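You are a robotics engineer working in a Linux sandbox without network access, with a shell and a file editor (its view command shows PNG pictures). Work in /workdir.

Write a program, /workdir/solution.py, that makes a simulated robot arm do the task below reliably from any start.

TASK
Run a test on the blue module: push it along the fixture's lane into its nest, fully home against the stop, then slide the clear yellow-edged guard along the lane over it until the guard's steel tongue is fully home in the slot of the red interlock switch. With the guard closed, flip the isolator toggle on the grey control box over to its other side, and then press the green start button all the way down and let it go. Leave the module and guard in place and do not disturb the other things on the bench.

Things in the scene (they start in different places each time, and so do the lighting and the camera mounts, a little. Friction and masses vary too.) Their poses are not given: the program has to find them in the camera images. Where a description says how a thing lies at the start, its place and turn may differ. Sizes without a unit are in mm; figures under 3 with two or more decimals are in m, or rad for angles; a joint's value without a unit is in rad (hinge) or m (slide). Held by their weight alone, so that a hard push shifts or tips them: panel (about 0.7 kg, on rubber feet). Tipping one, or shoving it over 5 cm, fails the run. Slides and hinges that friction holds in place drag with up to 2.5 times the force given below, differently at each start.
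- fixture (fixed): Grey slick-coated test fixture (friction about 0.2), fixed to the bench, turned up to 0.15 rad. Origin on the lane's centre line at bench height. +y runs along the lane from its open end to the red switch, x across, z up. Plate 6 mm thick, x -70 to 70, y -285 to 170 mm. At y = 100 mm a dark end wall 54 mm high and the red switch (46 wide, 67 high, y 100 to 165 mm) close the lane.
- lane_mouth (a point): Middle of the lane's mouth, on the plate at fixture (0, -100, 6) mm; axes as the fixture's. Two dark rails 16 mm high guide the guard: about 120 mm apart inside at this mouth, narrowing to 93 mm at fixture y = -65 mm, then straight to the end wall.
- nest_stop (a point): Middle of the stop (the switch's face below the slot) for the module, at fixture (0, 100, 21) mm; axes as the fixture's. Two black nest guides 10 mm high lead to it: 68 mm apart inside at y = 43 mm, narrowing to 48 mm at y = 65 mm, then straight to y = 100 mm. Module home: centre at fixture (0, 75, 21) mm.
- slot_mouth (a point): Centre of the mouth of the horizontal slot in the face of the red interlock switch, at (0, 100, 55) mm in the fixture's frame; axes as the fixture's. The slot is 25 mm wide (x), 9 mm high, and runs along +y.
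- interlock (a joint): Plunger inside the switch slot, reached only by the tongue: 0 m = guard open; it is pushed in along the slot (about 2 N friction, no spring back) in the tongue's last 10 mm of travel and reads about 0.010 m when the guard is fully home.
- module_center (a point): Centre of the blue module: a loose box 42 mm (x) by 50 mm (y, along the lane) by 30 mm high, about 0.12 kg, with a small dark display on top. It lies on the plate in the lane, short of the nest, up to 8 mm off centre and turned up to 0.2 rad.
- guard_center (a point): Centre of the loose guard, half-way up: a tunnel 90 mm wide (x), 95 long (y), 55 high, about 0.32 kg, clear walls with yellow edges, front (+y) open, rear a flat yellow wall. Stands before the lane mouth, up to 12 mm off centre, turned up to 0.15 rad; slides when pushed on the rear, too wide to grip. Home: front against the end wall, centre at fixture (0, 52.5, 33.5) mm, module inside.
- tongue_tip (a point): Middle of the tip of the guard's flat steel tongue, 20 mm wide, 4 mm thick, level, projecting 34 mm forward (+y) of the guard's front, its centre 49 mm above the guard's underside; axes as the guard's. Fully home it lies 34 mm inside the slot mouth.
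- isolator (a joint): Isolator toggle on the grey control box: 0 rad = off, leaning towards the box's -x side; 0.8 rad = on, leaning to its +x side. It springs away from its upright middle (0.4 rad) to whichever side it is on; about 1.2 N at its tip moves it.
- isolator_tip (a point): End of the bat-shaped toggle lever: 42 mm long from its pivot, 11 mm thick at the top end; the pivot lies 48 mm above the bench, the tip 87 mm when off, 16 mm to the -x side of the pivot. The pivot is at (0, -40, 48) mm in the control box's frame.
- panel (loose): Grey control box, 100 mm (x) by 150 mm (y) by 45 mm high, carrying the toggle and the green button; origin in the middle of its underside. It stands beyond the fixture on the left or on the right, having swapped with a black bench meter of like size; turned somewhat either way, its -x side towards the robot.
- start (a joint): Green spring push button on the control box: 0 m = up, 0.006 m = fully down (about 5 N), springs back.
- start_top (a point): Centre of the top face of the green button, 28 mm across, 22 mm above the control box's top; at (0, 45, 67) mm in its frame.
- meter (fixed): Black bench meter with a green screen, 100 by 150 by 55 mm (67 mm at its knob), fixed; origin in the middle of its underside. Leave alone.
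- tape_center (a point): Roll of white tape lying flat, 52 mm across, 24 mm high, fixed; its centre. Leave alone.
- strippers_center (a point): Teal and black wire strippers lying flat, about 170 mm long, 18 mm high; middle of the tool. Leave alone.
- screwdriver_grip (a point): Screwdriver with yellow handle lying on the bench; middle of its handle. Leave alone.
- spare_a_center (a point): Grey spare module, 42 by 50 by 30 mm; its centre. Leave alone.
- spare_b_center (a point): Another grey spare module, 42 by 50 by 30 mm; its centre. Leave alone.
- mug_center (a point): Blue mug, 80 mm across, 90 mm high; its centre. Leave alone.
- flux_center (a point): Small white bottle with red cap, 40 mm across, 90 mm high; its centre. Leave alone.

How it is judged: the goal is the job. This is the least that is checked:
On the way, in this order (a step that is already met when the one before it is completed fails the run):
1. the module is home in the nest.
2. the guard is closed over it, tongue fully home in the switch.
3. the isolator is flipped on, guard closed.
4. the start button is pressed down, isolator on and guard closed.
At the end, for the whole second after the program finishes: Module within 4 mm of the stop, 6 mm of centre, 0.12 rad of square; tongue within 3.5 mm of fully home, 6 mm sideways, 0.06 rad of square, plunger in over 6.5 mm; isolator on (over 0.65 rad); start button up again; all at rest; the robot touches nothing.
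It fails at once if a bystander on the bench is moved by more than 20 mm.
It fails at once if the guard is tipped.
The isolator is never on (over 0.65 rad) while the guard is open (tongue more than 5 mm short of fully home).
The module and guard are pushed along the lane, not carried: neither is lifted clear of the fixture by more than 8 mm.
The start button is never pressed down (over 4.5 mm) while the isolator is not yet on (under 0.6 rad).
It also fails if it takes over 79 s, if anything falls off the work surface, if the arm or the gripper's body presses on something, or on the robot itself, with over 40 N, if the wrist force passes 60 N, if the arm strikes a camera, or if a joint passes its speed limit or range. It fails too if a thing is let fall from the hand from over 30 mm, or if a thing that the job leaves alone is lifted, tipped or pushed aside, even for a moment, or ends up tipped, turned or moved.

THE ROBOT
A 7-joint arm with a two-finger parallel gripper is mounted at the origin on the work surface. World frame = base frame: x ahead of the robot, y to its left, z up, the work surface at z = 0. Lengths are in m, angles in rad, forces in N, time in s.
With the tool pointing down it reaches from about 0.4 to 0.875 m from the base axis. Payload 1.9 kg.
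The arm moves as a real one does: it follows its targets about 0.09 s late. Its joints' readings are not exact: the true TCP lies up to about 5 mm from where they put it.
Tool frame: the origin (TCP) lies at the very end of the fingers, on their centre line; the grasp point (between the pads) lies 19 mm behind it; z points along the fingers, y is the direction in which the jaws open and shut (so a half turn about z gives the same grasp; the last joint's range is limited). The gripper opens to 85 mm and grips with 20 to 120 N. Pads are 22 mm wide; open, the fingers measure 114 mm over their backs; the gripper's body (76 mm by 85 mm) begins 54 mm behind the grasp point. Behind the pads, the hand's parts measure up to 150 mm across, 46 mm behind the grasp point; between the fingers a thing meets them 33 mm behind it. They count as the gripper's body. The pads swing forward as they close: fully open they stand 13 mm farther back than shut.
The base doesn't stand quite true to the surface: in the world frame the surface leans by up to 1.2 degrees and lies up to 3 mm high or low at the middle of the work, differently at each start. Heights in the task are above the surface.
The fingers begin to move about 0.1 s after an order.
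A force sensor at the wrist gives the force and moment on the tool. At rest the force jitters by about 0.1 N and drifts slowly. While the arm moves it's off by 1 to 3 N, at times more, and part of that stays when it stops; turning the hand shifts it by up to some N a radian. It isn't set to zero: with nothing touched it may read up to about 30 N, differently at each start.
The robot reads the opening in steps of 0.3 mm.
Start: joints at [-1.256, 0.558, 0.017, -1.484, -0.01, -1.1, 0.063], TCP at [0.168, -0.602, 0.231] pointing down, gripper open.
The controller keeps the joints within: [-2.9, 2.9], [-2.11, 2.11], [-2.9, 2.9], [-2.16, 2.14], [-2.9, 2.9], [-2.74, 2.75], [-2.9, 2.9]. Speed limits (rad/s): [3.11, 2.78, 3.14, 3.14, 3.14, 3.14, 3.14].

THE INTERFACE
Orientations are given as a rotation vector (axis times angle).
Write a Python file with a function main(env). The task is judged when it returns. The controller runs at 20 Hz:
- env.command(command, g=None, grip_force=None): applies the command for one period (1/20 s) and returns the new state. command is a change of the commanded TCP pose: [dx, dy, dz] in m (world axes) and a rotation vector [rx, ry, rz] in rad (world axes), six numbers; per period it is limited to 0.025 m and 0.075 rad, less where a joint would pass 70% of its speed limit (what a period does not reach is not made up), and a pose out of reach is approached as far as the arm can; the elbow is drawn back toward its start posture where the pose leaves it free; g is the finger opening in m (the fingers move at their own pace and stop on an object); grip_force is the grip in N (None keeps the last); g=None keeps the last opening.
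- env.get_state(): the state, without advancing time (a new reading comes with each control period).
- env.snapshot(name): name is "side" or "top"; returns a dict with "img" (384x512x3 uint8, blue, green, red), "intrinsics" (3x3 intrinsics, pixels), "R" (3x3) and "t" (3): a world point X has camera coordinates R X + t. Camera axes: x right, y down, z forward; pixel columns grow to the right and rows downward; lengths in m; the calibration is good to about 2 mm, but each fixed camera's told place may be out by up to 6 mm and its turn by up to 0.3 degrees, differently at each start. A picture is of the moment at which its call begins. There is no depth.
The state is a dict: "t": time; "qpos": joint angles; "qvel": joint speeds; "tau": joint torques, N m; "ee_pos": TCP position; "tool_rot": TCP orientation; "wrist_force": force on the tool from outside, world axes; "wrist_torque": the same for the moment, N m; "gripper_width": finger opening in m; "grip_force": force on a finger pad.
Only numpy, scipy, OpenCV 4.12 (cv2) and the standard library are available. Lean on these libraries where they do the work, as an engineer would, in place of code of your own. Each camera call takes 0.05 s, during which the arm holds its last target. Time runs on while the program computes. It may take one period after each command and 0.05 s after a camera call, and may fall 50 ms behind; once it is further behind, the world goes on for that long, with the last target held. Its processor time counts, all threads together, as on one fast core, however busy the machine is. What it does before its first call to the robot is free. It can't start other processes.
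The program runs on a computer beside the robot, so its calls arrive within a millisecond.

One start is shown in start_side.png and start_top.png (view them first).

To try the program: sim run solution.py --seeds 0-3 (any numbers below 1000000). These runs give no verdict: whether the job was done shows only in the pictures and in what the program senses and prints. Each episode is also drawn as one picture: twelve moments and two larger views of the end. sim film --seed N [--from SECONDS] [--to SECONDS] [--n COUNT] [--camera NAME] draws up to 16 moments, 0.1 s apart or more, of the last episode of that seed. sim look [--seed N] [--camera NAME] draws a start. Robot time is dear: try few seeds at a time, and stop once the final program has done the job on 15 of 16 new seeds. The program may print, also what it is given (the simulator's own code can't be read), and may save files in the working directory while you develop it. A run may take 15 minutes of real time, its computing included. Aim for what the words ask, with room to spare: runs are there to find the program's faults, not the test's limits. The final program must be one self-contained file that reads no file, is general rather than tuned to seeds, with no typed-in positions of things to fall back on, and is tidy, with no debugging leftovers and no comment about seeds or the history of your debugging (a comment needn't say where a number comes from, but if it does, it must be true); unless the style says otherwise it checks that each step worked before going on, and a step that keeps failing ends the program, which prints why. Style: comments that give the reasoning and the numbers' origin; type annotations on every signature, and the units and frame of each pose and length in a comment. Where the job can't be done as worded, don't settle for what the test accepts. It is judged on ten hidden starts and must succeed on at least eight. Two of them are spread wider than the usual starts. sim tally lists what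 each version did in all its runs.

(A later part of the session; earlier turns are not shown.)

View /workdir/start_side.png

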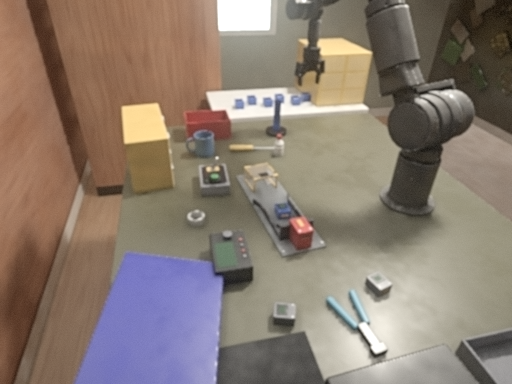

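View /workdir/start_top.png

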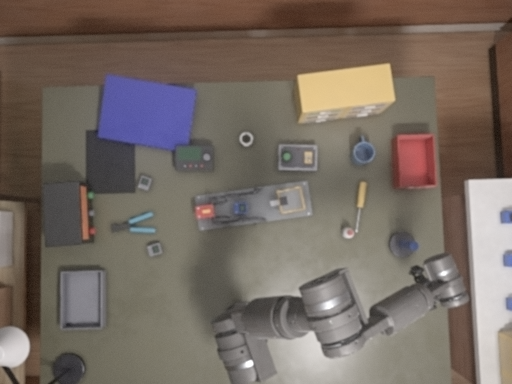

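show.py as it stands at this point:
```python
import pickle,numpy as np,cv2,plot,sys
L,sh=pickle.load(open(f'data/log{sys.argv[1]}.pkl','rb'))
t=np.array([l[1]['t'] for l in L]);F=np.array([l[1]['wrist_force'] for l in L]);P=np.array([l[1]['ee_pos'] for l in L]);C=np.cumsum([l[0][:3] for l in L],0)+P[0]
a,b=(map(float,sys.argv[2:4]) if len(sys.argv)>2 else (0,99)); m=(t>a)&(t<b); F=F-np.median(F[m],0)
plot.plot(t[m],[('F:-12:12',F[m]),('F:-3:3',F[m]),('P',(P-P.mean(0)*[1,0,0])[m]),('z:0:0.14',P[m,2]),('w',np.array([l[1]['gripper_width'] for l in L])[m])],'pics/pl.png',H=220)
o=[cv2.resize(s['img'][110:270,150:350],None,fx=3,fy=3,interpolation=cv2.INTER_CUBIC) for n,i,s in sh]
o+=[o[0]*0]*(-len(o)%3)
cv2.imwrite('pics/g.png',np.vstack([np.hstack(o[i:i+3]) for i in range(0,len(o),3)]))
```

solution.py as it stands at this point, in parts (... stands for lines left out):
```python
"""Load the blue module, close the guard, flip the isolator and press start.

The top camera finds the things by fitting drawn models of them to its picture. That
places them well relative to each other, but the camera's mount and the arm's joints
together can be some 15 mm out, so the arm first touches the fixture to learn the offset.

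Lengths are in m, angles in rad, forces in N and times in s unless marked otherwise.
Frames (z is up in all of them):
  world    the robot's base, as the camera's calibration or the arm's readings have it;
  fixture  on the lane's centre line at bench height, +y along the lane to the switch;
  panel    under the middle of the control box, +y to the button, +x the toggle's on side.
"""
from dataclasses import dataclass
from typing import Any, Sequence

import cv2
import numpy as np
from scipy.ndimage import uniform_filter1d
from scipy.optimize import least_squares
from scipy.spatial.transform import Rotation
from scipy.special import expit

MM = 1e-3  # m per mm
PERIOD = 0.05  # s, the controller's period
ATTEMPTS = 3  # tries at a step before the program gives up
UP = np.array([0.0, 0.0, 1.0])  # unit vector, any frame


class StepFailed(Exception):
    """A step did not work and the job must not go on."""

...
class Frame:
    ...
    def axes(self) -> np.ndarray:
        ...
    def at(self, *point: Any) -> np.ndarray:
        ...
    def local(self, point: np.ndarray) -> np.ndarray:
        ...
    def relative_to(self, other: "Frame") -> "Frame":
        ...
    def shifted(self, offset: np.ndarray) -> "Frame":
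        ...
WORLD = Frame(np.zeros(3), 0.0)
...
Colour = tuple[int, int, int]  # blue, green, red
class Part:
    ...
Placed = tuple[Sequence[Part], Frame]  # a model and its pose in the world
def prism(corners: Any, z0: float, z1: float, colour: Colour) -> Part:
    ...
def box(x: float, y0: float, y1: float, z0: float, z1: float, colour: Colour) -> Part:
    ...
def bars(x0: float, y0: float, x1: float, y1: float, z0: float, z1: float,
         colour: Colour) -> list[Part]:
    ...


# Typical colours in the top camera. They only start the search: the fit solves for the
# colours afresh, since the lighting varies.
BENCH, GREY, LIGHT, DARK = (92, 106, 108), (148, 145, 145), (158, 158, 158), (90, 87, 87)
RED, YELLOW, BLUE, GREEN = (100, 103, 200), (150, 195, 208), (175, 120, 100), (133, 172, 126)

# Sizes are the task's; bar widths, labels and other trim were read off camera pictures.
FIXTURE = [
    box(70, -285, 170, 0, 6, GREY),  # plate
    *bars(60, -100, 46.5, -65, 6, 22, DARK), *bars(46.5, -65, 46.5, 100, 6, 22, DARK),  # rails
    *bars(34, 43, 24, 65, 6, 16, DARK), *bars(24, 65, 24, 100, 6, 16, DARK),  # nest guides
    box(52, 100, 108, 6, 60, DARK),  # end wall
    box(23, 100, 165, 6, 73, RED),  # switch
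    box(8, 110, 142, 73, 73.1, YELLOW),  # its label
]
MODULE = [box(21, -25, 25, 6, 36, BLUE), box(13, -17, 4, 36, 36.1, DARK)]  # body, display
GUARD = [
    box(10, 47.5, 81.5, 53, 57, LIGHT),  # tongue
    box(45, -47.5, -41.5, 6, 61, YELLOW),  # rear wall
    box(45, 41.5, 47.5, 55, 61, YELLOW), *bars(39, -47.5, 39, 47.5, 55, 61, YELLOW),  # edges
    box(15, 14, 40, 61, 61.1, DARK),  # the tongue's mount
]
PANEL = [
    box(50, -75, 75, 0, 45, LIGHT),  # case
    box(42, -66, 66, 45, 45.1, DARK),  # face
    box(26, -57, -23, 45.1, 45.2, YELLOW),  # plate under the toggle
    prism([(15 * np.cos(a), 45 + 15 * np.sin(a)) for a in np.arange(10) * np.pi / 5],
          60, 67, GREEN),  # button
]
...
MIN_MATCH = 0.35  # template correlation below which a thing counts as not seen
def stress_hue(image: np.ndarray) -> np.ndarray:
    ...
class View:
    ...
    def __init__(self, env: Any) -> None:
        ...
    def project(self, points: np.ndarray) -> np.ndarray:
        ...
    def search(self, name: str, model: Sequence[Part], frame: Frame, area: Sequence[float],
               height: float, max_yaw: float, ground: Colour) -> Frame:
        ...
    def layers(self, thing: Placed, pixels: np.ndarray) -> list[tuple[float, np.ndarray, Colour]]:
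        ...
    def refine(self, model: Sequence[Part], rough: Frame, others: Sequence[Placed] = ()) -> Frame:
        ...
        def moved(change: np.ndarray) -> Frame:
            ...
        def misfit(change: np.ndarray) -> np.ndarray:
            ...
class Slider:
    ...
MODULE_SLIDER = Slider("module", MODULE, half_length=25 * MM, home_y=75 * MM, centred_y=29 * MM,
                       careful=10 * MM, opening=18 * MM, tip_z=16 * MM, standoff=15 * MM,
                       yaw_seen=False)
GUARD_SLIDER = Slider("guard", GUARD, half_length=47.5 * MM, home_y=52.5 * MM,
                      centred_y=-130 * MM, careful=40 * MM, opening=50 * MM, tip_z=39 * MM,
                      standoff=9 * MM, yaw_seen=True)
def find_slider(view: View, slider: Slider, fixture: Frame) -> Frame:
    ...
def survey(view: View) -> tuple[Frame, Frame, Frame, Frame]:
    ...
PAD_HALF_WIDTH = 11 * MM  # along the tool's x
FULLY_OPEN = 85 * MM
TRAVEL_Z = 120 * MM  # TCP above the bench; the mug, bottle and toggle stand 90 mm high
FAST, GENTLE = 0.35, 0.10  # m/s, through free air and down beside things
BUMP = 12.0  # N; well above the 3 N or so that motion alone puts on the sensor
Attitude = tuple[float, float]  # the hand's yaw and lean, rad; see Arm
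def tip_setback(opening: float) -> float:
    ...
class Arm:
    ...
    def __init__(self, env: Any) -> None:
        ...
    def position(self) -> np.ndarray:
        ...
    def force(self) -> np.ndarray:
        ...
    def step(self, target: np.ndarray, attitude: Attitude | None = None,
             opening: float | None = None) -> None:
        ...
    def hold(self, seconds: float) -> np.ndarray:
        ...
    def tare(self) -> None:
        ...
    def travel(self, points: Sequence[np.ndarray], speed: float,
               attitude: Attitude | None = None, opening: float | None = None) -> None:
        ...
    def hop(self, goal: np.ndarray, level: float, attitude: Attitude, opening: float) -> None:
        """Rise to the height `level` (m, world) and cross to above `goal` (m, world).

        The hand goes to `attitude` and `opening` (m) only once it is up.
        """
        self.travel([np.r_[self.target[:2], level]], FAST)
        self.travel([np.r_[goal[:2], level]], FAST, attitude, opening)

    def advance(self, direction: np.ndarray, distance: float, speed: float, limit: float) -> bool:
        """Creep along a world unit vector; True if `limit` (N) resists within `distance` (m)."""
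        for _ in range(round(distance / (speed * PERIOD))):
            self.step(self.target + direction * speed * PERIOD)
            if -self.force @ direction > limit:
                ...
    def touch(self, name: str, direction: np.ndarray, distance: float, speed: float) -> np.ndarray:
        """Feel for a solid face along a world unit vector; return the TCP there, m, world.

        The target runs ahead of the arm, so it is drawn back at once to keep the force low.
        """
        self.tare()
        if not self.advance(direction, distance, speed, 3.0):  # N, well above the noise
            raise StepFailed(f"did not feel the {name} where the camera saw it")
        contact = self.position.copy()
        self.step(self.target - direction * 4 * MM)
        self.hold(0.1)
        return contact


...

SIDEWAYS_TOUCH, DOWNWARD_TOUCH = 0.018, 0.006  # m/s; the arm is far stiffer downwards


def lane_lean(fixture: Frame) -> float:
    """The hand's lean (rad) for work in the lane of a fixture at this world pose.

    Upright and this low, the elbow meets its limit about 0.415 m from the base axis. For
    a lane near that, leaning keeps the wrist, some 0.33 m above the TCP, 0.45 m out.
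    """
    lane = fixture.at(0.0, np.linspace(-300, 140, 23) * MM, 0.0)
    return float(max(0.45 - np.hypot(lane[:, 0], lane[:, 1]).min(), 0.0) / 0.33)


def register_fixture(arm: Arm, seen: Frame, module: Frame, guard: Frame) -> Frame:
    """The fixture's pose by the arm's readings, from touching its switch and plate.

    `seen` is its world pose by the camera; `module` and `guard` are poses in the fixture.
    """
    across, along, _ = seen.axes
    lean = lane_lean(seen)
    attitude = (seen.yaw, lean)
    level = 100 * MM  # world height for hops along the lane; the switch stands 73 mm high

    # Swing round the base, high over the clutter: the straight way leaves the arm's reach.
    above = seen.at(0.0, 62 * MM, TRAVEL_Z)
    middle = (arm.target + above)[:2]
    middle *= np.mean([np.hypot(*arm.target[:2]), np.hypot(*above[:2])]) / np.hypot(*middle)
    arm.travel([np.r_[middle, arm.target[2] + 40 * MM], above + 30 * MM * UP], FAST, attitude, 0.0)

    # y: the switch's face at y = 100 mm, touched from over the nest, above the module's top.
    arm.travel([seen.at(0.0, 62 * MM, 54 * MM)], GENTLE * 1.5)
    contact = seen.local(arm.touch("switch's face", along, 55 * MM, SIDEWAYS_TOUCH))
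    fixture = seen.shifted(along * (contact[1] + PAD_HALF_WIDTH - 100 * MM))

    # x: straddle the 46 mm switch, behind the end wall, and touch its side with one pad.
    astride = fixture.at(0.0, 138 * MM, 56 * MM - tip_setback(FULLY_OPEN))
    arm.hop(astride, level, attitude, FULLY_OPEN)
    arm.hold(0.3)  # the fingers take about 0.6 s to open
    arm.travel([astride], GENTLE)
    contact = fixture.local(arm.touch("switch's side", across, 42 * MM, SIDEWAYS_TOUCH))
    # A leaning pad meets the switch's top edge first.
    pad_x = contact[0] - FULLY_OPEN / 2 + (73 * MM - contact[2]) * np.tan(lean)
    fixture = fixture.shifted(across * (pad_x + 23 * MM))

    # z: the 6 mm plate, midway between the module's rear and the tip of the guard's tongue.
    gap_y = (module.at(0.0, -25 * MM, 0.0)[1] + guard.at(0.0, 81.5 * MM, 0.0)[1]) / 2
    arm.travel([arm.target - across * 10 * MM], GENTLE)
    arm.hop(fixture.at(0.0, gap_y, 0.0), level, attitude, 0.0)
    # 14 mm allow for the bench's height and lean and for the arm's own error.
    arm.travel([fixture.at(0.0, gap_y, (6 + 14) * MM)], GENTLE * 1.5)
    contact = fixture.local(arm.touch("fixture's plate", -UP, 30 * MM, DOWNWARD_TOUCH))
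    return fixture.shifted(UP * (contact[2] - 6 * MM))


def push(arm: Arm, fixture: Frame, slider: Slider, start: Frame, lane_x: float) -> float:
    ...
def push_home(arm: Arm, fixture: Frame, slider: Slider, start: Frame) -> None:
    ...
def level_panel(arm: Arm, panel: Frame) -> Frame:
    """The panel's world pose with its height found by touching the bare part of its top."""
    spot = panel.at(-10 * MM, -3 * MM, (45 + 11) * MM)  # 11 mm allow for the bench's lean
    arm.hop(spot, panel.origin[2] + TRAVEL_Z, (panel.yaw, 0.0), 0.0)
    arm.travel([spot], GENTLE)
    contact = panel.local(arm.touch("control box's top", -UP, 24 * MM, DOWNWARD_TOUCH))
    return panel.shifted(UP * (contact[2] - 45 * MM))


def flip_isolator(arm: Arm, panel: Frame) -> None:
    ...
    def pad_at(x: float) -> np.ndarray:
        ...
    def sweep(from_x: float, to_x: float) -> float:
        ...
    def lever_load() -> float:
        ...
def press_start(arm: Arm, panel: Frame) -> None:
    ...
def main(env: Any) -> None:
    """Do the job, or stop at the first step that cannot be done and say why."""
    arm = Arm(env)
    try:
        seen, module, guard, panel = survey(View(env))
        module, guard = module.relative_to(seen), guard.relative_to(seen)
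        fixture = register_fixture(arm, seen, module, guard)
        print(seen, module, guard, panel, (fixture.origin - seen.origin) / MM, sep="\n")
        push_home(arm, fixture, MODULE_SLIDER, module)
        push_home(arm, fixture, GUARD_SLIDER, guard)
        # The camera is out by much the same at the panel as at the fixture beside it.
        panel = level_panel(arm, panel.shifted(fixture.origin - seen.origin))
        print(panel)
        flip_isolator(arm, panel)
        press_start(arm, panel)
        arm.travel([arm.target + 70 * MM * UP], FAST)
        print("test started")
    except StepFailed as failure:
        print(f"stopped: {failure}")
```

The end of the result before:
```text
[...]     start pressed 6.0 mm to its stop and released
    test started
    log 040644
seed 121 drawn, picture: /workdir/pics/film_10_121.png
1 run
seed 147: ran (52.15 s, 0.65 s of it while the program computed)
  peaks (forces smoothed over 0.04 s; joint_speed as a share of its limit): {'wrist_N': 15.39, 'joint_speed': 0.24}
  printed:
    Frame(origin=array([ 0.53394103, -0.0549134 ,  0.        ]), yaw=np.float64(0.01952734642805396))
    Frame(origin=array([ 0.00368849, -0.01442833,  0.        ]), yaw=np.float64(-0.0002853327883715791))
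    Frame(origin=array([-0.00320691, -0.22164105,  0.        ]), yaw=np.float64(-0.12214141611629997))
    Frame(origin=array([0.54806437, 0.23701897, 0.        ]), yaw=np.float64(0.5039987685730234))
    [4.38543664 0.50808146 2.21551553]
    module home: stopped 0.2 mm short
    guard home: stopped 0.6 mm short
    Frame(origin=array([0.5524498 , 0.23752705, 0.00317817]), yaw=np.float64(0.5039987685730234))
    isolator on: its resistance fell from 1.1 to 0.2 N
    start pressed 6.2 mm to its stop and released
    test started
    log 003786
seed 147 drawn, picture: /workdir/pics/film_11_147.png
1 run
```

```bash
cd /workdir; cat > ends.py <<'E'
import pickle,numpy as np,cv2,sys,solution as S
class Env:
    def __init__(s,i): s.i=i
    def snapshot(s,n): return s.i
o=[]
for k in sys.argv[1:]:
    L,sh=pickle.load(open(f'data/log{k}.pkl','rb')); f,m,g,p=S.survey(S.View(Env(sh[0][2]))); v=S.View(Env(sh[-2][2]))
    Q=np.array([l[1]['qpos'] for l in L]); print(k,'q4 min',Q[:,3].min().round(3))
    for X in(p.at(0,-.02,.05),f.at(0,.07,.04)):
        u=v.project(X); o.append(cv2.resize(cv2.getRectSubPix(sh[-2][2]['img'],(60,60),tuple(u)),None,fx=6,fy=6,interpolation=cv2.INTER_CUBIC))
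o+=[o[0]*0]*(-len(o)%4)
cv2.imwrite('pics/g.png',np.vstack([np.hstack(o[i:i+4]) for i in range(0,len(o),4)]))
E
python3 show.py 003786; python3 ends.py 040644 003786; sim tally
```

View /workdir/pics/g.png

View /workdir/pics/pl.png

View /workdir/pics/film_11_147.png

```text
040644 q4 min -2.106
003786 q4 min -1.889
version 1, cap.py: 4 runs, on seeds 0-3; peak wrist force 0 N, highest fall 0 mm, largest shift of a thing to be left alone 0 mm
version 2, exp.py: 1 runs, on seeds 0; peak wrist force 42 N, highest fall 0 mm, largest shift of a thing to be left alone 0 mm
version 3, dev.py: 1 runs, on seeds 0; peak wrist force 14 N, highest fall 0 mm, largest shift of a thing to be left alone 0 mm
version 4, dev.py: 1 runs, on seeds 33; peak wrist force 17 N, highest fall 0 mm, largest shift of a thing to be left alone 0 mm
version 5, dev.py: 1 runs, on seeds 2; peak wrist force 21 N, highest fall 0 mm, largest shift of a thing to be left alone 0 mm
version 6, dev.py: 1 runs, on seeds 2; peak wrist force 21 N, highest fall 0 mm, largest shift of a thing to be left alone 0 mm
version 7, dev.py: 2 runs, on seeds 121,147; peak wrist force 16 N, highest fall 0 mm, largest shift of a thing to be left alone 0 mm
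The program as it stands hasn't run.
```

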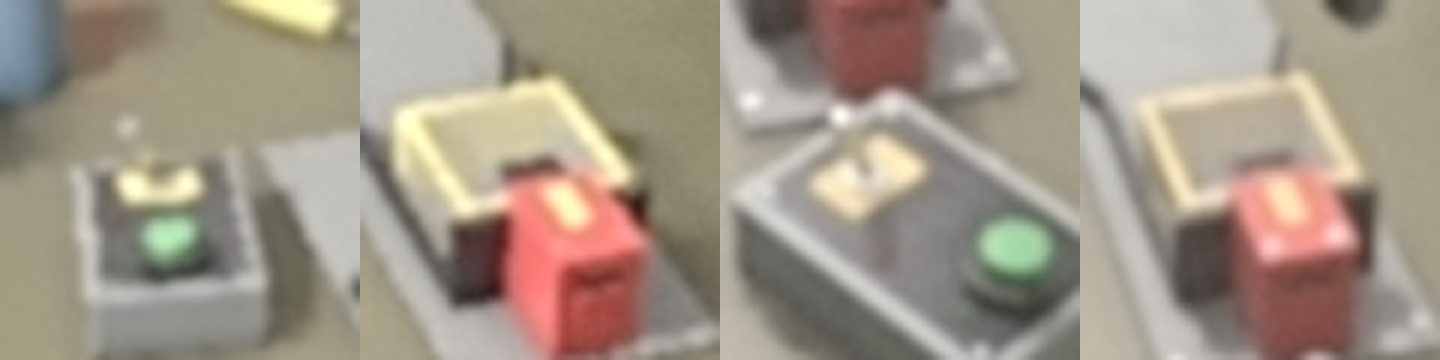

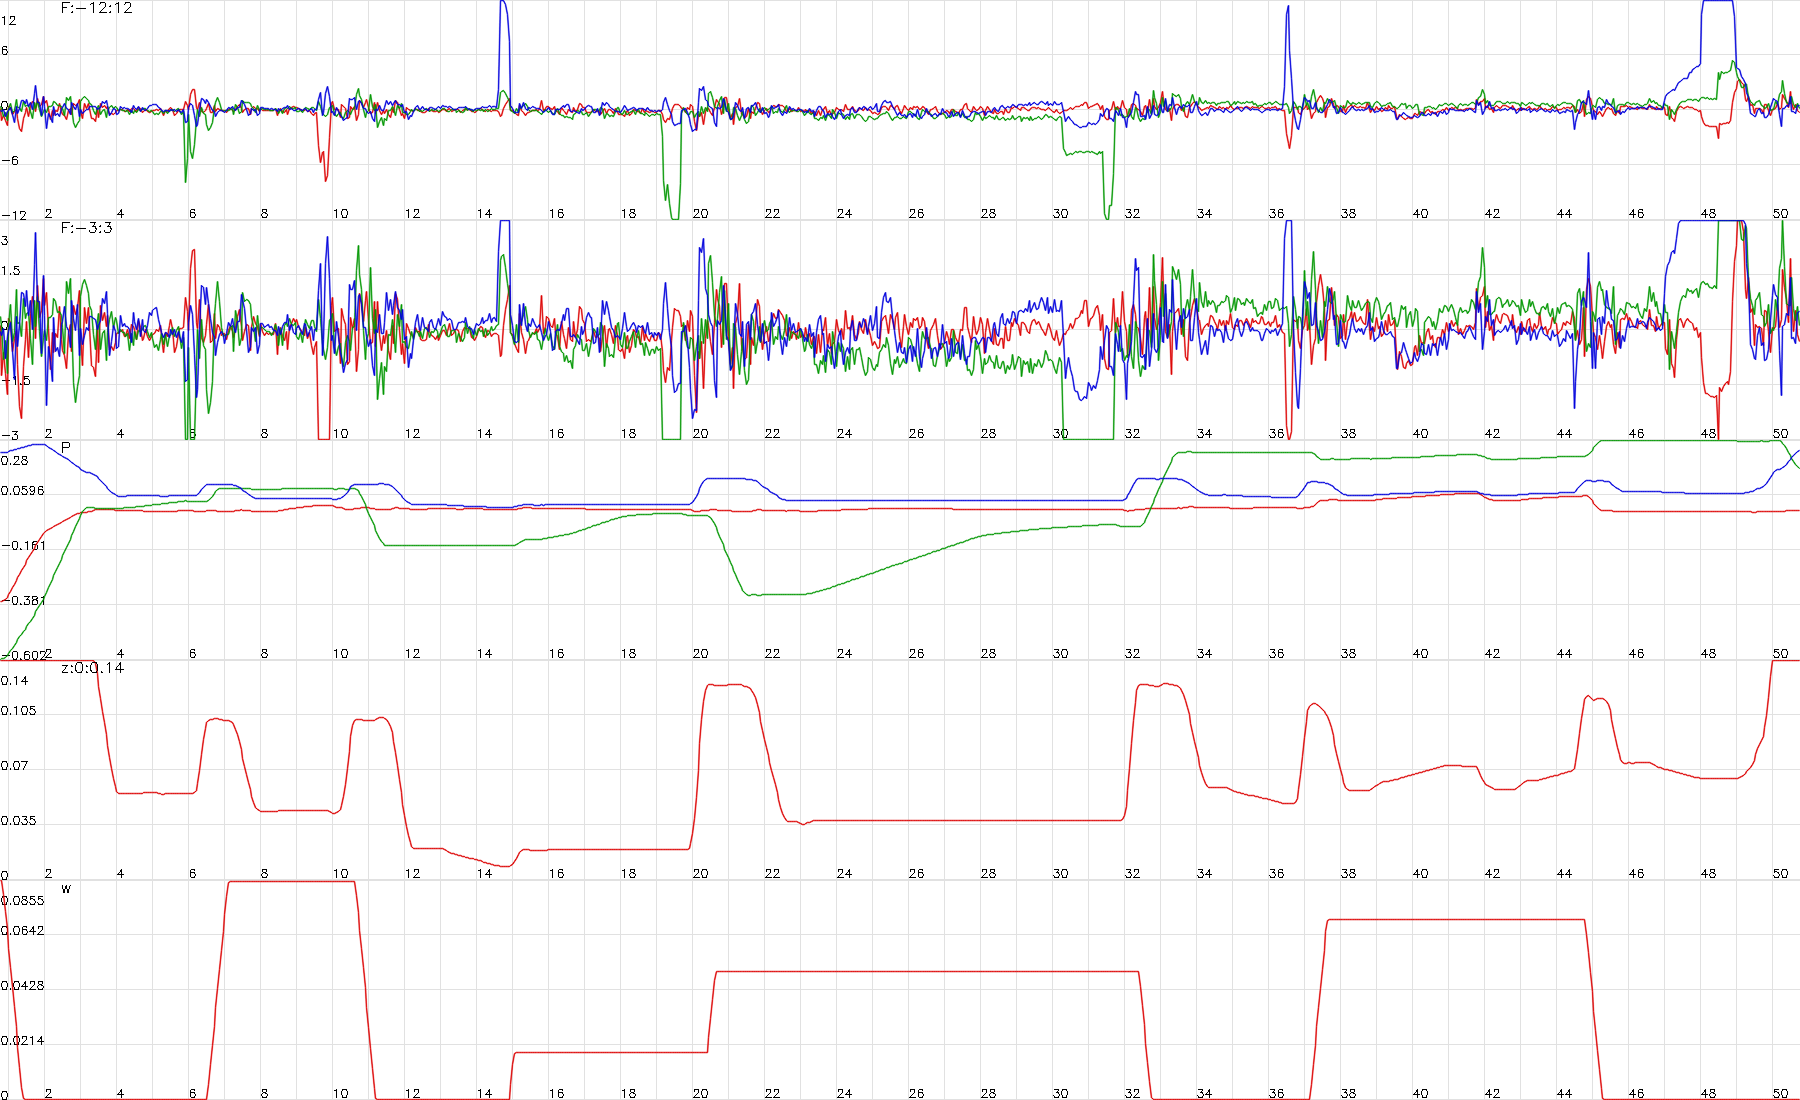

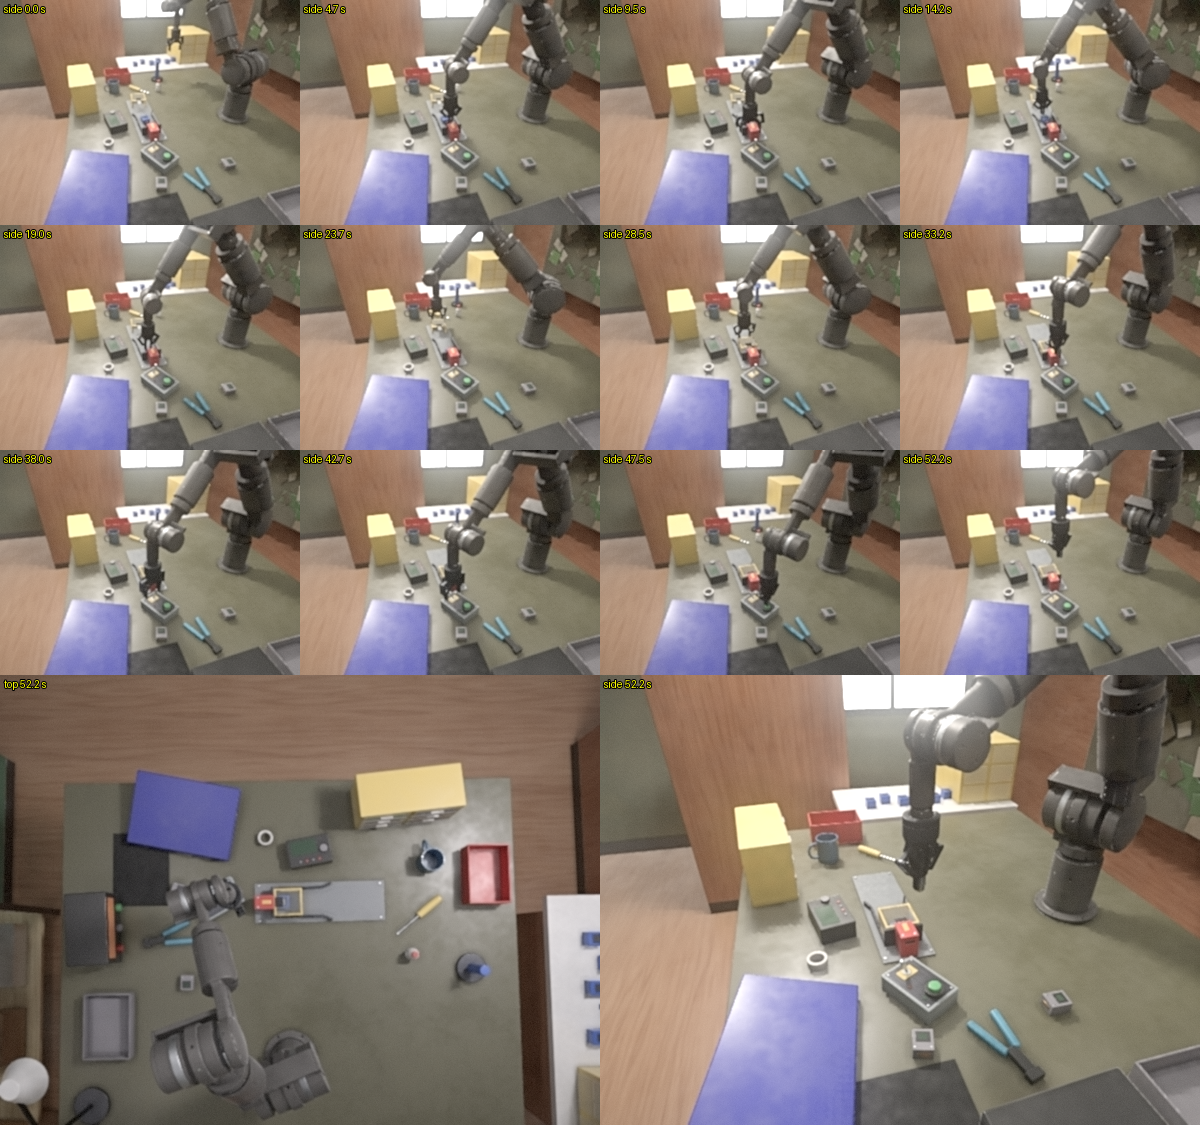

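```bash
cd /workdir; python3 - <<'E'
s=open('solution.py').read()
def rep(a,b):
    global s
    assert s.count(a)==1,a
    s=s.replace(a,b)
rep('''        print(seen, module, guard, panel, (fixture.origin - seen.origin) / MM, sep="\\n")
''','''        offset = fixture.origin - seen.origin  # m, world: the arm's readings less the camera's
        print(f"fixture touched at {(offset / MM).round(1)} mm from where it was seen")
''')
rep("panel.shifted(fixture.origin - seen.origin))\n        print(panel)\n","panel.shifted(offset))\n")
rep('''        self.travel([np.r_[goal[:2], level]], FAST, attitude, opening)
''','''        self.travel([np.r_[goal[:2], level]], FAST, attitude, opening)
        for _ in range(round(1.5 / PERIOD)):  # their whole stroke takes about 0.7 s
            if abs(self.state["gripper_width"] - opening) < 2 * MM:
                return
            self.step(self.target)
        raise StepFailed("the fingers do not reach their opening")
''')
rep("    arm.hold(0.3)  # the fingers take about 0.6 s to open\n","")
rep('''        self.step(self.target - direction * 4 * MM)
        self.hold(0.1)
''','''        self.step(self.target - direction * 4 * MM)
        self.hold(0.1)
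        self.travel([contact - direction * 10 * MM], GENTLE)
''')
rep("    arm.travel([arm.target - across * 10 * MM], GENTLE)\n","")
rep("# 14 mm allow","# 16 mm allow");rep("(6 + 14) * MM","(6 + 16) * MM");rep('-UP, 30 * MM','-UP, 34 * MM')
rep("(45 + 11) * MM)  # 11 mm","(45 + 12) * MM)  # 12 mm");rep("-UP, 24 * MM","-UP, 26 * MM")
rep("about 0.415 m","about 0.41 m");rep("some 0.33 m above","roughly 0.33 m above")
rep("ATTEMPTS = 3  # tries at a step before","ATTEMPTS = 3  # tries at the toggle or the button before")
rep('''"""Load the blue module''','''"""Load the blue module''')
rep('''  panel    under the middle of the control box, +y to the button, +x the toggle's on side.
''','''  panel    under the middle of the control box, +y to the button, +x the toggle's on side.
Sizes of things and of the hand are from the task's description unless a comment says not.
''')
rep("# Sizes are the task's; bar widths, labels and other trim were read off camera pictures.","# Bar widths, labels and other trim were estimated from camera pictures. The heights of the\n# fixture's parts count from its 6 mm plate.")
rep('''fixture.local(arm.touch("switch's side", across, 42 * MM''','''fixture.local(arm.touch("switch's side", across, 44 * MM''')
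open('solution.py','w').write(s)
E
awk 'length>100' solution.py; sed -n '118,160p;215,275p;365,580p' solution.py
```

```text
    box(10, 47.5, 81.5, 53, 57, LIGHT),  # tongue
    box(45, -47.5, -41.5, 6, 61, YELLOW),  # rear wall
    box(45, 41.5, 47.5, 55, 61, YELLOW), *bars(39, -47.5, 39, 47.5, 55, 61, YELLOW),  # edges
    box(15, 14, 40, 61, 61.1, DARK),  # the tongue's mount
]
PANEL = [
    box(50, -75, 75, 0, 45, LIGHT),  # case
    box(42, -66, 66, 45, 45.1, DARK),  # face
    box(26, -57, -23, 45.1, 45.2, YELLOW),  # plate under the toggle
    prism([(15 * np.cos(a), 45 + 15 * np.sin(a)) for a in np.arange(10) * np.pi / 5],
          60, 67, GREEN),  # button
]

# ------------------------------------------------------------------------------ vision


MIN_MATCH = 0.35  # template correlation below which a thing counts as not seen


def stress_hue(image: np.ndarray) -> np.ndarray:
    """A BGR image as luma and chroma, luma played down: shadows and glints change it most."""
    return cv2.cvtColor(np.float32(image), cv2.COLOR_BGR2YCrCb) * np.float32([0.12, 1, 1])


class View:
    """One picture from the top camera, and the means to find models in it."""

    def __init__(self, env: Any) -> None:
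        shot = env.snapshot("top")
        self.image = shot["img"].astype(np.float32)
        self.projection = shot["intrinsics"] @ np.c_[shot["R"], shot["t"]]

    def project(self, points: np.ndarray) -> np.ndarray:
        """Pixels (column, row) of points (m, world)."""
        rays = points @ self.projection[:, :3].T + self.projection[:, 3]
        return rays[..., :2] / rays[..., 2:]

    def search(self, name: str, model: Sequence[Part], frame: Frame, area: Sequence[float],
               height: float, max_yaw: float, ground: Colour) -> Frame:
        """Rough world pose of a model, by template matching in a plan view.

        The plan covers `area` (x0, x1, y0, y1; m in `frame`) at `height` (m above the
        bench); yaws up to `max_yaw` (rad from `frame`) are tried, on a `ground` colour.
        def moved(change: np.ndarray) -> Frame:
            """`rough` changed by world x, y in mm and yaw in 0.01 rad."""
            return Frame(rough.origin + np.r_[change[:2] * MM, 0.0], rough.yaw + change[2] * 0.01)

        def misfit(change: np.ndarray) -> np.ndarray:
            """Drawn minus seen grey levels, with the best colours for this pose."""
            layers = backdrop + self.layers((model, moved(change)), pixels)
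            shares, colours, uncovered = [], [], np.ones(len(pixels))
            for _, cover, colour in sorted(layers, key=lambda layer: layer[0])[::-1]:
                shares.append(uncovered * cover)
                colours.append(colour)
                uncovered = uncovered * (1 - cover)
            mix = np.column_stack([*shares, uncovered, ramps])
            usual = np.array([*colours, BENCH, (0, 0, 0), (0, 0, 0)])
            # A weak pull to the usual colours settles those of faces that hardly show.
            solved = np.linalg.solve(mix.T @ mix + 0.3 * np.eye(len(usual)),
                                     mix.T @ seen + 0.3 * usual)
            return (mix @ solved - seen).ravel()

        # The soft loss discounts shadows and glints, which the models leave out.
        fit = least_squares(misfit, np.zeros(3), loss="soft_l1", f_scale=8, xtol=1e-2,
                            ftol=1e-4, max_nfev=15)
        return moved(fit.x)


@dataclass(frozen=True)
class Slider:
    """A thing to be pushed home along the lane. Lengths in m; y and z in the fixture frame."""

    name: str
    model: Sequence[Part]
    half_length: float  # from its centre to its rear face
    home_y: float  # of its centre
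    centred_y: float  # of its centre, when its front is half-way into the narrowing guides
    careful: float  # the last stretch of travel, where it may meet something solid
    opening: float  # of the fingers: wide, so that their two edges keep it square
    tip_z: float  # of the fingertips
    standoff: float  # from its rear to the fingers as they come down
    yaw_seen: bool  # whether it is large enough in the picture to tell its turn


# The fingertips run 10 mm above the plate for the module. For the guard they run high:
# the plunger resists the tongue at z = 55 mm, and a low push would rear the guard up.
# The guard is approached closely, since the bottle may stand just behind the plate.
MODULE_SLIDER = Slider("module", MODULE, half_length=25 * MM, home_y=75 * MM, centred_y=29 * MM,
                       careful=10 * MM, opening=18 * MM, tip_z=16 * MM, standoff=15 * MM,
                       yaw_seen=False)
GUARD_SLIDER = Slider("guard", GUARD, half_length=47.5 * MM, home_y=52.5 * MM,
                      centred_y=-130 * MM, careful=40 * MM, opening=50 * MM, tip_z=39 * MM,
                      standoff=9 * MM, yaw_seen=True)


def find_slider(view: View, slider: Slider, fixture: Frame) -> Frame:
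    """World pose of the module or the guard on the fixture (world pose, as seen)."""
    area = (-0.1, 0.1, -0.34, 0.11)  # m, fixture frame: the plate up to the end wall, and more
    top = max(part.top for part in slider.model)
    rough = view.search(slider.name, slider.model, fixture, area, top, 0.42, GREY)
    pose = view.refine(slider.model, rough, [(FIXTURE, fixture)])
    return pose if slider.yaw_seen else Frame(pose.origin, fixture.yaw)


        times = np.r_[0.0, np.linalg.norm(np.diff(path, axis=0), axis=1).cumsum() / speed]
        turn = np.subtract(attitude or self.attitude, self.attitude)
        count = int(max(times[-1], np.linalg.norm(turn)) / PERIOD) + 1  # 1 rad/s at most
        share = np.arange(count + 1) / count
        poses = np.column_stack([*(np.interp(share * times[-1], times, axis) for axis in path.T),
                                 self.attitude + np.outer(share, turn)])
        # A moving average over a quarter second ramps the speed and rounds the corners.
        padded = np.pad(poses, ((1, 2), (0, 0)), "edge")
        for index, pose in enumerate(uniform_filter1d(padded, 5, axis=0, mode="nearest")):
            self.step(pose[:3], (pose[3], pose[4]), opening)
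            if index < 5:  # the first periods may still carry the force of a contact being left
                continue
            if np.linalg.norm(self.force) > BUMP:
                self.step(self.position + 2 * MM * UP)
                raise StepFailed(f"the hand met something at {self.position.round(3)} m")
            self.zero = self.zero + 0.05 * self.force  # follow the sensor's drift

    def hop(self, goal: np.ndarray, level: float, attitude: Attitude, opening: float) -> None:
        """Rise to the height `level` (m, world) and cross to above `goal` (m, world).

        The hand goes to `attitude` and `opening` (m) only once it is up.
        """
        self.travel([np.r_[self.target[:2], level]], FAST)
        self.travel([np.r_[goal[:2], level]], FAST, attitude, opening)
        for _ in range(round(1.5 / PERIOD)):  # their whole stroke takes about 0.7 s
            if abs(self.state["gripper_width"] - opening) < 2 * MM:
                return
            self.step(self.target)
        raise StepFailed("the fingers do not reach their opening")

    def advance(self, direction: np.ndarray, distance: float, speed: float, limit: float) -> bool:
        """Creep along a world unit vector; True if `limit` (N) resists within `distance` (m)."""
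        for _ in range(round(distance / (speed * PERIOD))):
            self.step(self.target + direction * speed * PERIOD)
            if -self.force @ direction > limit:
                return True
        return False

    def touch(self, name: str, direction: np.ndarray, distance: float, speed: float) -> np.ndarray:
        """Feel for a solid face along a world unit vector; return the TCP there, m, world.

        The target runs ahead of the arm, so it is drawn back at once to keep the force low.
        """
        self.tare()
        if not self.advance(direction, distance, speed, 3.0):  # N, well above the noise
            raise StepFailed(f"did not feel the {name} where the camera saw it")
        contact = self.position.copy()
        self.step(self.target - direction * 4 * MM)
        self.hold(0.1)
        self.travel([contact - direction * 10 * MM], GENTLE)
        return contact


# ------------------------------------------------------------------------------- steps

SIDEWAYS_TOUCH, DOWNWARD_TOUCH = 0.018, 0.006  # m/s; the arm is far stiffer downwards


def lane_lean(fixture: Frame) -> float:
    """The hand's lean (rad) for work in the lane of a fixture at this world pose.

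    Upright and this low, the elbow meets its limit about 0.41 m from the base axis. For
    a lane near that, leaning keeps the wrist, roughly 0.33 m above the TCP, 0.45 m out.
    """
    lane = fixture.at(0.0, np.linspace(-300, 140, 23) * MM, 0.0)
    return float(max(0.45 - np.hypot(lane[:, 0], lane[:, 1]).min(), 0.0) / 0.33)


def register_fixture(arm: Arm, seen: Frame, module: Frame, guard: Frame) -> Frame:
    """The fixture's pose by the arm's readings, from touching its switch and plate.

    `seen` is its world pose by the camera; `module` and `guard` are poses in the fixture.
    """
    across, along, _ = seen.axes
    lean = lane_lean(seen)
    attitude = (seen.yaw, lean)
    level = 100 * MM  # world height for hops along the lane; the switch stands 73 mm high

    # Swing round the base, high over the clutter: the straight way leaves the arm's reach.
    above = seen.at(0.0, 62 * MM, TRAVEL_Z)
    middle = (arm.target + above)[:2]
    middle *= np.mean([np.hypot(*arm.target[:2]), np.hypot(*above[:2])]) / np.hypot(*middle)
    arm.travel([np.r_[middle, arm.target[2] + 40 * MM], above + 30 * MM * UP], FAST, attitude, 0.0)

    # y: the switch's face at y = 100 mm, touched from over the nest, above the module's top.
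    arm.travel([seen.at(0.0, 62 * MM, 54 * MM)], GENTLE * 1.5)
    contact = seen.local(arm.touch("switch's face", along, 55 * MM, SIDEWAYS_TOUCH))
    fixture = seen.shifted(along * (contact[1] + PAD_HALF_WIDTH - 100 * MM))

    # x: straddle the 46 mm switch, behind the end wall, and touch its side with one pad.
    astride = fixture.at(0.0, 138 * MM, 56 * MM - tip_setback(FULLY_OPEN))
    arm.hop(astride, level, attitude, FULLY_OPEN)
    arm.travel([astride], GENTLE)
    contact = fixture.local(arm.touch("switch's side", across, 44 * MM, SIDEWAYS_TOUCH))
    # A leaning pad meets the switch's top edge first.
    pad_x = contact[0] - FULLY_OPEN / 2 + (73 * MM - contact[2]) * np.tan(lean)
    fixture = fixture.shifted(across * (pad_x + 23 * MM))

    # z: the 6 mm plate, midway between the module's rear and the tip of the guard's tongue.
    gap_y = (module.at(0.0, -25 * MM, 0.0)[1] + guard.at(0.0, 81.5 * MM, 0.0)[1]) / 2
    arm.hop(fixture.at(0.0, gap_y, 0.0), level, attitude, 0.0)
    # 16 mm allow for the bench's height and lean and for the arm's own error.
    arm.travel([fixture.at(0.0, gap_y, (6 + 16) * MM)], GENTLE * 1.5)
    contact = fixture.local(arm.touch("fixture's plate", -UP, 34 * MM, DOWNWARD_TOUCH))
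    return fixture.shifted(UP * (contact[2] - 6 * MM))


def push(arm: Arm, fixture: Frame, slider: Slider, start: Frame, lane_x: float) -> float:
    """Push a slider from `start` (its pose in the fixture) until it stops.

    The fingers meet its rear flat on and steer it onto the line `lane_x` (m, fixture frame),
    so the guides have little left to do. Returns how far short of home it stopped, m.
    """
    seated = 13.0  # N; plate friction and the stiffest plunger come to about 7 N
    height = slider.tip_z - tip_setback(slider.opening)  # m, of the TCP above the bench
    behind = slider.half_length + PAD_HALF_WIDTH  # m, from its centre to the TCP when pushing
    # The TCP's x and y (m, fixture frame): coming down, meeting it, on the line, at home.
    first_x, y, _ = start.at(0.0, -behind - slider.standoff, 0.0)
    touch_y, home_y = y + slider.standoff, slider.home_y - behind
    centred_y = max(slider.centred_y - behind, touch_y + 10 * MM)

    lean = lane_lean(fixture)
    entry, attitude = fixture.at(first_x, y, height), (fixture.yaw + start.yaw, lean)
    # If it is down in the lane behind the slider already, the hand need not go up and over.
    if fixture.local(arm.target)[1] < y + 20 * MM:
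        arm.travel([np.r_[arm.target[:2], entry[2]], entry], GENTLE, attitude, slider.opening)
    else:
        arm.hop(entry, fixture.origin[2] + TRAVEL_Z, attitude, slider.opening)
        arm.travel([entry], GENTLE)
    arm.tare()

    # The target may pass home by 10 mm: the arm gives a little as the force builds up.
    while -arm.force @ fixture.axes[1] < seated:
        if y > home_y + 10 * MM:
            raise StepFailed(f"the {slider.name} is no longer in front of the fingers")
        # Meet it gently, cruise, then slow down so that the stop is met with little force.
        speed = min(np.interp(y, [touch_y, touch_y + 15 * MM], [0.025, 0.05]),  # m/s
                    np.interp(home_y - y, [4 * MM, slider.careful, slider.careful + 15 * MM],
                              [0.008, 0.02, 0.05]))
        y += speed * PERIOD
        askew = np.interp(y, [touch_y, centred_y], [1.0, 0.0])
        arm.step(fixture.at(lane_x + (first_x - lane_x) * askew, y, height),
                 (fixture.yaw + start.yaw * askew, lean))
    short = home_y - fixture.local(arm.position)[1]
    # Back off before rising, or the pads would drag its rear up with them.
    arm.travel([arm.target - fixture.axes[1] * 12 * MM], GENTLE)
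    return float(short)


def push_home(arm: Arm, fixture: Frame, slider: Slider, start: Frame) -> None:
    """Push a slider home from `start` (its pose in the fixture; `fixture` is a world pose).

    Home is judged by feel, which is finer than the camera: the fingers must come to a hard
    stop just the slider's length from the switch's face, which they have touched before.
    """
    # A slider that snags on a guide or the slot is tried again a little to either side.
    for lane_x in (0.0, 3 * MM, -3 * MM):
        short = push(arm, fixture, slider, start, lane_x)
        if abs(short) < 2 * MM:
            print(f"{slider.name} home: stopped {short / MM:.1f} mm short")
            return
        print(f"{slider.name} not home: stopped {short / MM:.1f} mm short")
        start = Frame(np.array([lane_x, slider.home_y - short, 0.0]), 0.0)
    raise StepFailed(f"the {slider.name} will not go home")


def level_panel(arm: Arm, panel: Frame) -> Frame:
    """The panel's world pose with its height found by touching the bare part of its top."""
    spot = panel.at(-10 * MM, -3 * MM, (45 + 12) * MM)  # 12 mm allow for the bench's lean
    arm.hop(spot, panel.origin[2] + TRAVEL_Z, (panel.yaw, 0.0), 0.0)
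    arm.travel([spot], GENTLE)
    contact = panel.local(arm.touch("control box's top", -UP, 26 * MM, DOWNWARD_TOUCH))
    return panel.shifted(UP * (contact[2] - 45 * MM))


def flip_isolator(arm: Arm, panel: Frame) -> None:
    """Push the toggle over its middle with the inside of one pad; `panel` is a world pose.

    The lever's 1.2 N is not far above the sensor's error, so the check compares like with
    like: the start of the stroke is repeated, and the lever's resistance must be gone.
    """
    opening = 70 * MM  # wide enough that the other finger cannot flip it back
    off_x = -21.5 * MM  # panel frame: the near side of the 11 mm tip, 16 mm off the pivot
    start_x = off_x - 11 * MM
    rocking = 3.2  # N; at the lever's height, not much more would rock the 0.7 kg box

    def pad_at(x: float) -> np.ndarray:
        """TCP (m, world) that puts the pad's face at `x` (m, panel frame)."""
        # The tip climbs as the lever rights itself, at first 0.55 mm per mm. The pad
        # climbs as steeply, or its grip would hold the tip down and shove the box instead.
        tips_z = min(68 * MM + 0.55 * (x - off_x), 77 * MM)
        return panel.at(x + opening / 2, -40 * MM, tips_z - tip_setback(opening))

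    def sweep(from_x: float, to_x: float) -> float:
        """Move the pad's face along x (m, panel frame); return the mean resistance, N.

        A force that might rock the box ends the sweep and is returned instead.
        """
        forces = []
        for x in np.arange(from_x, to_x, 0.012 * PERIOD):
            arm.step(pad_at(x))
            forces.append(-arm.force @ panel.axes[0])
            if forces[-1] > rocking:
                return forces[-1]
        return float(np.mean(forces))

    def lever_load() -> float:
        """Resistance (N) on the first part of the stroke, 5 to 11 mm into the lever's swing."""
        arm.travel([pad_at(start_x)], GENTLE)
        arm.tare()
        if sweep(start_x, off_x + 5 * MM) > rocking:
            raise StepFailed("something is in the way of the isolator")
        return sweep(off_x + 5 * MM, off_x + 11 * MM)

    arm.hop(pad_at(start_x), panel.origin[2] + 105 * MM, (panel.yaw, 0.0), opening)
    before = lever_load()
```

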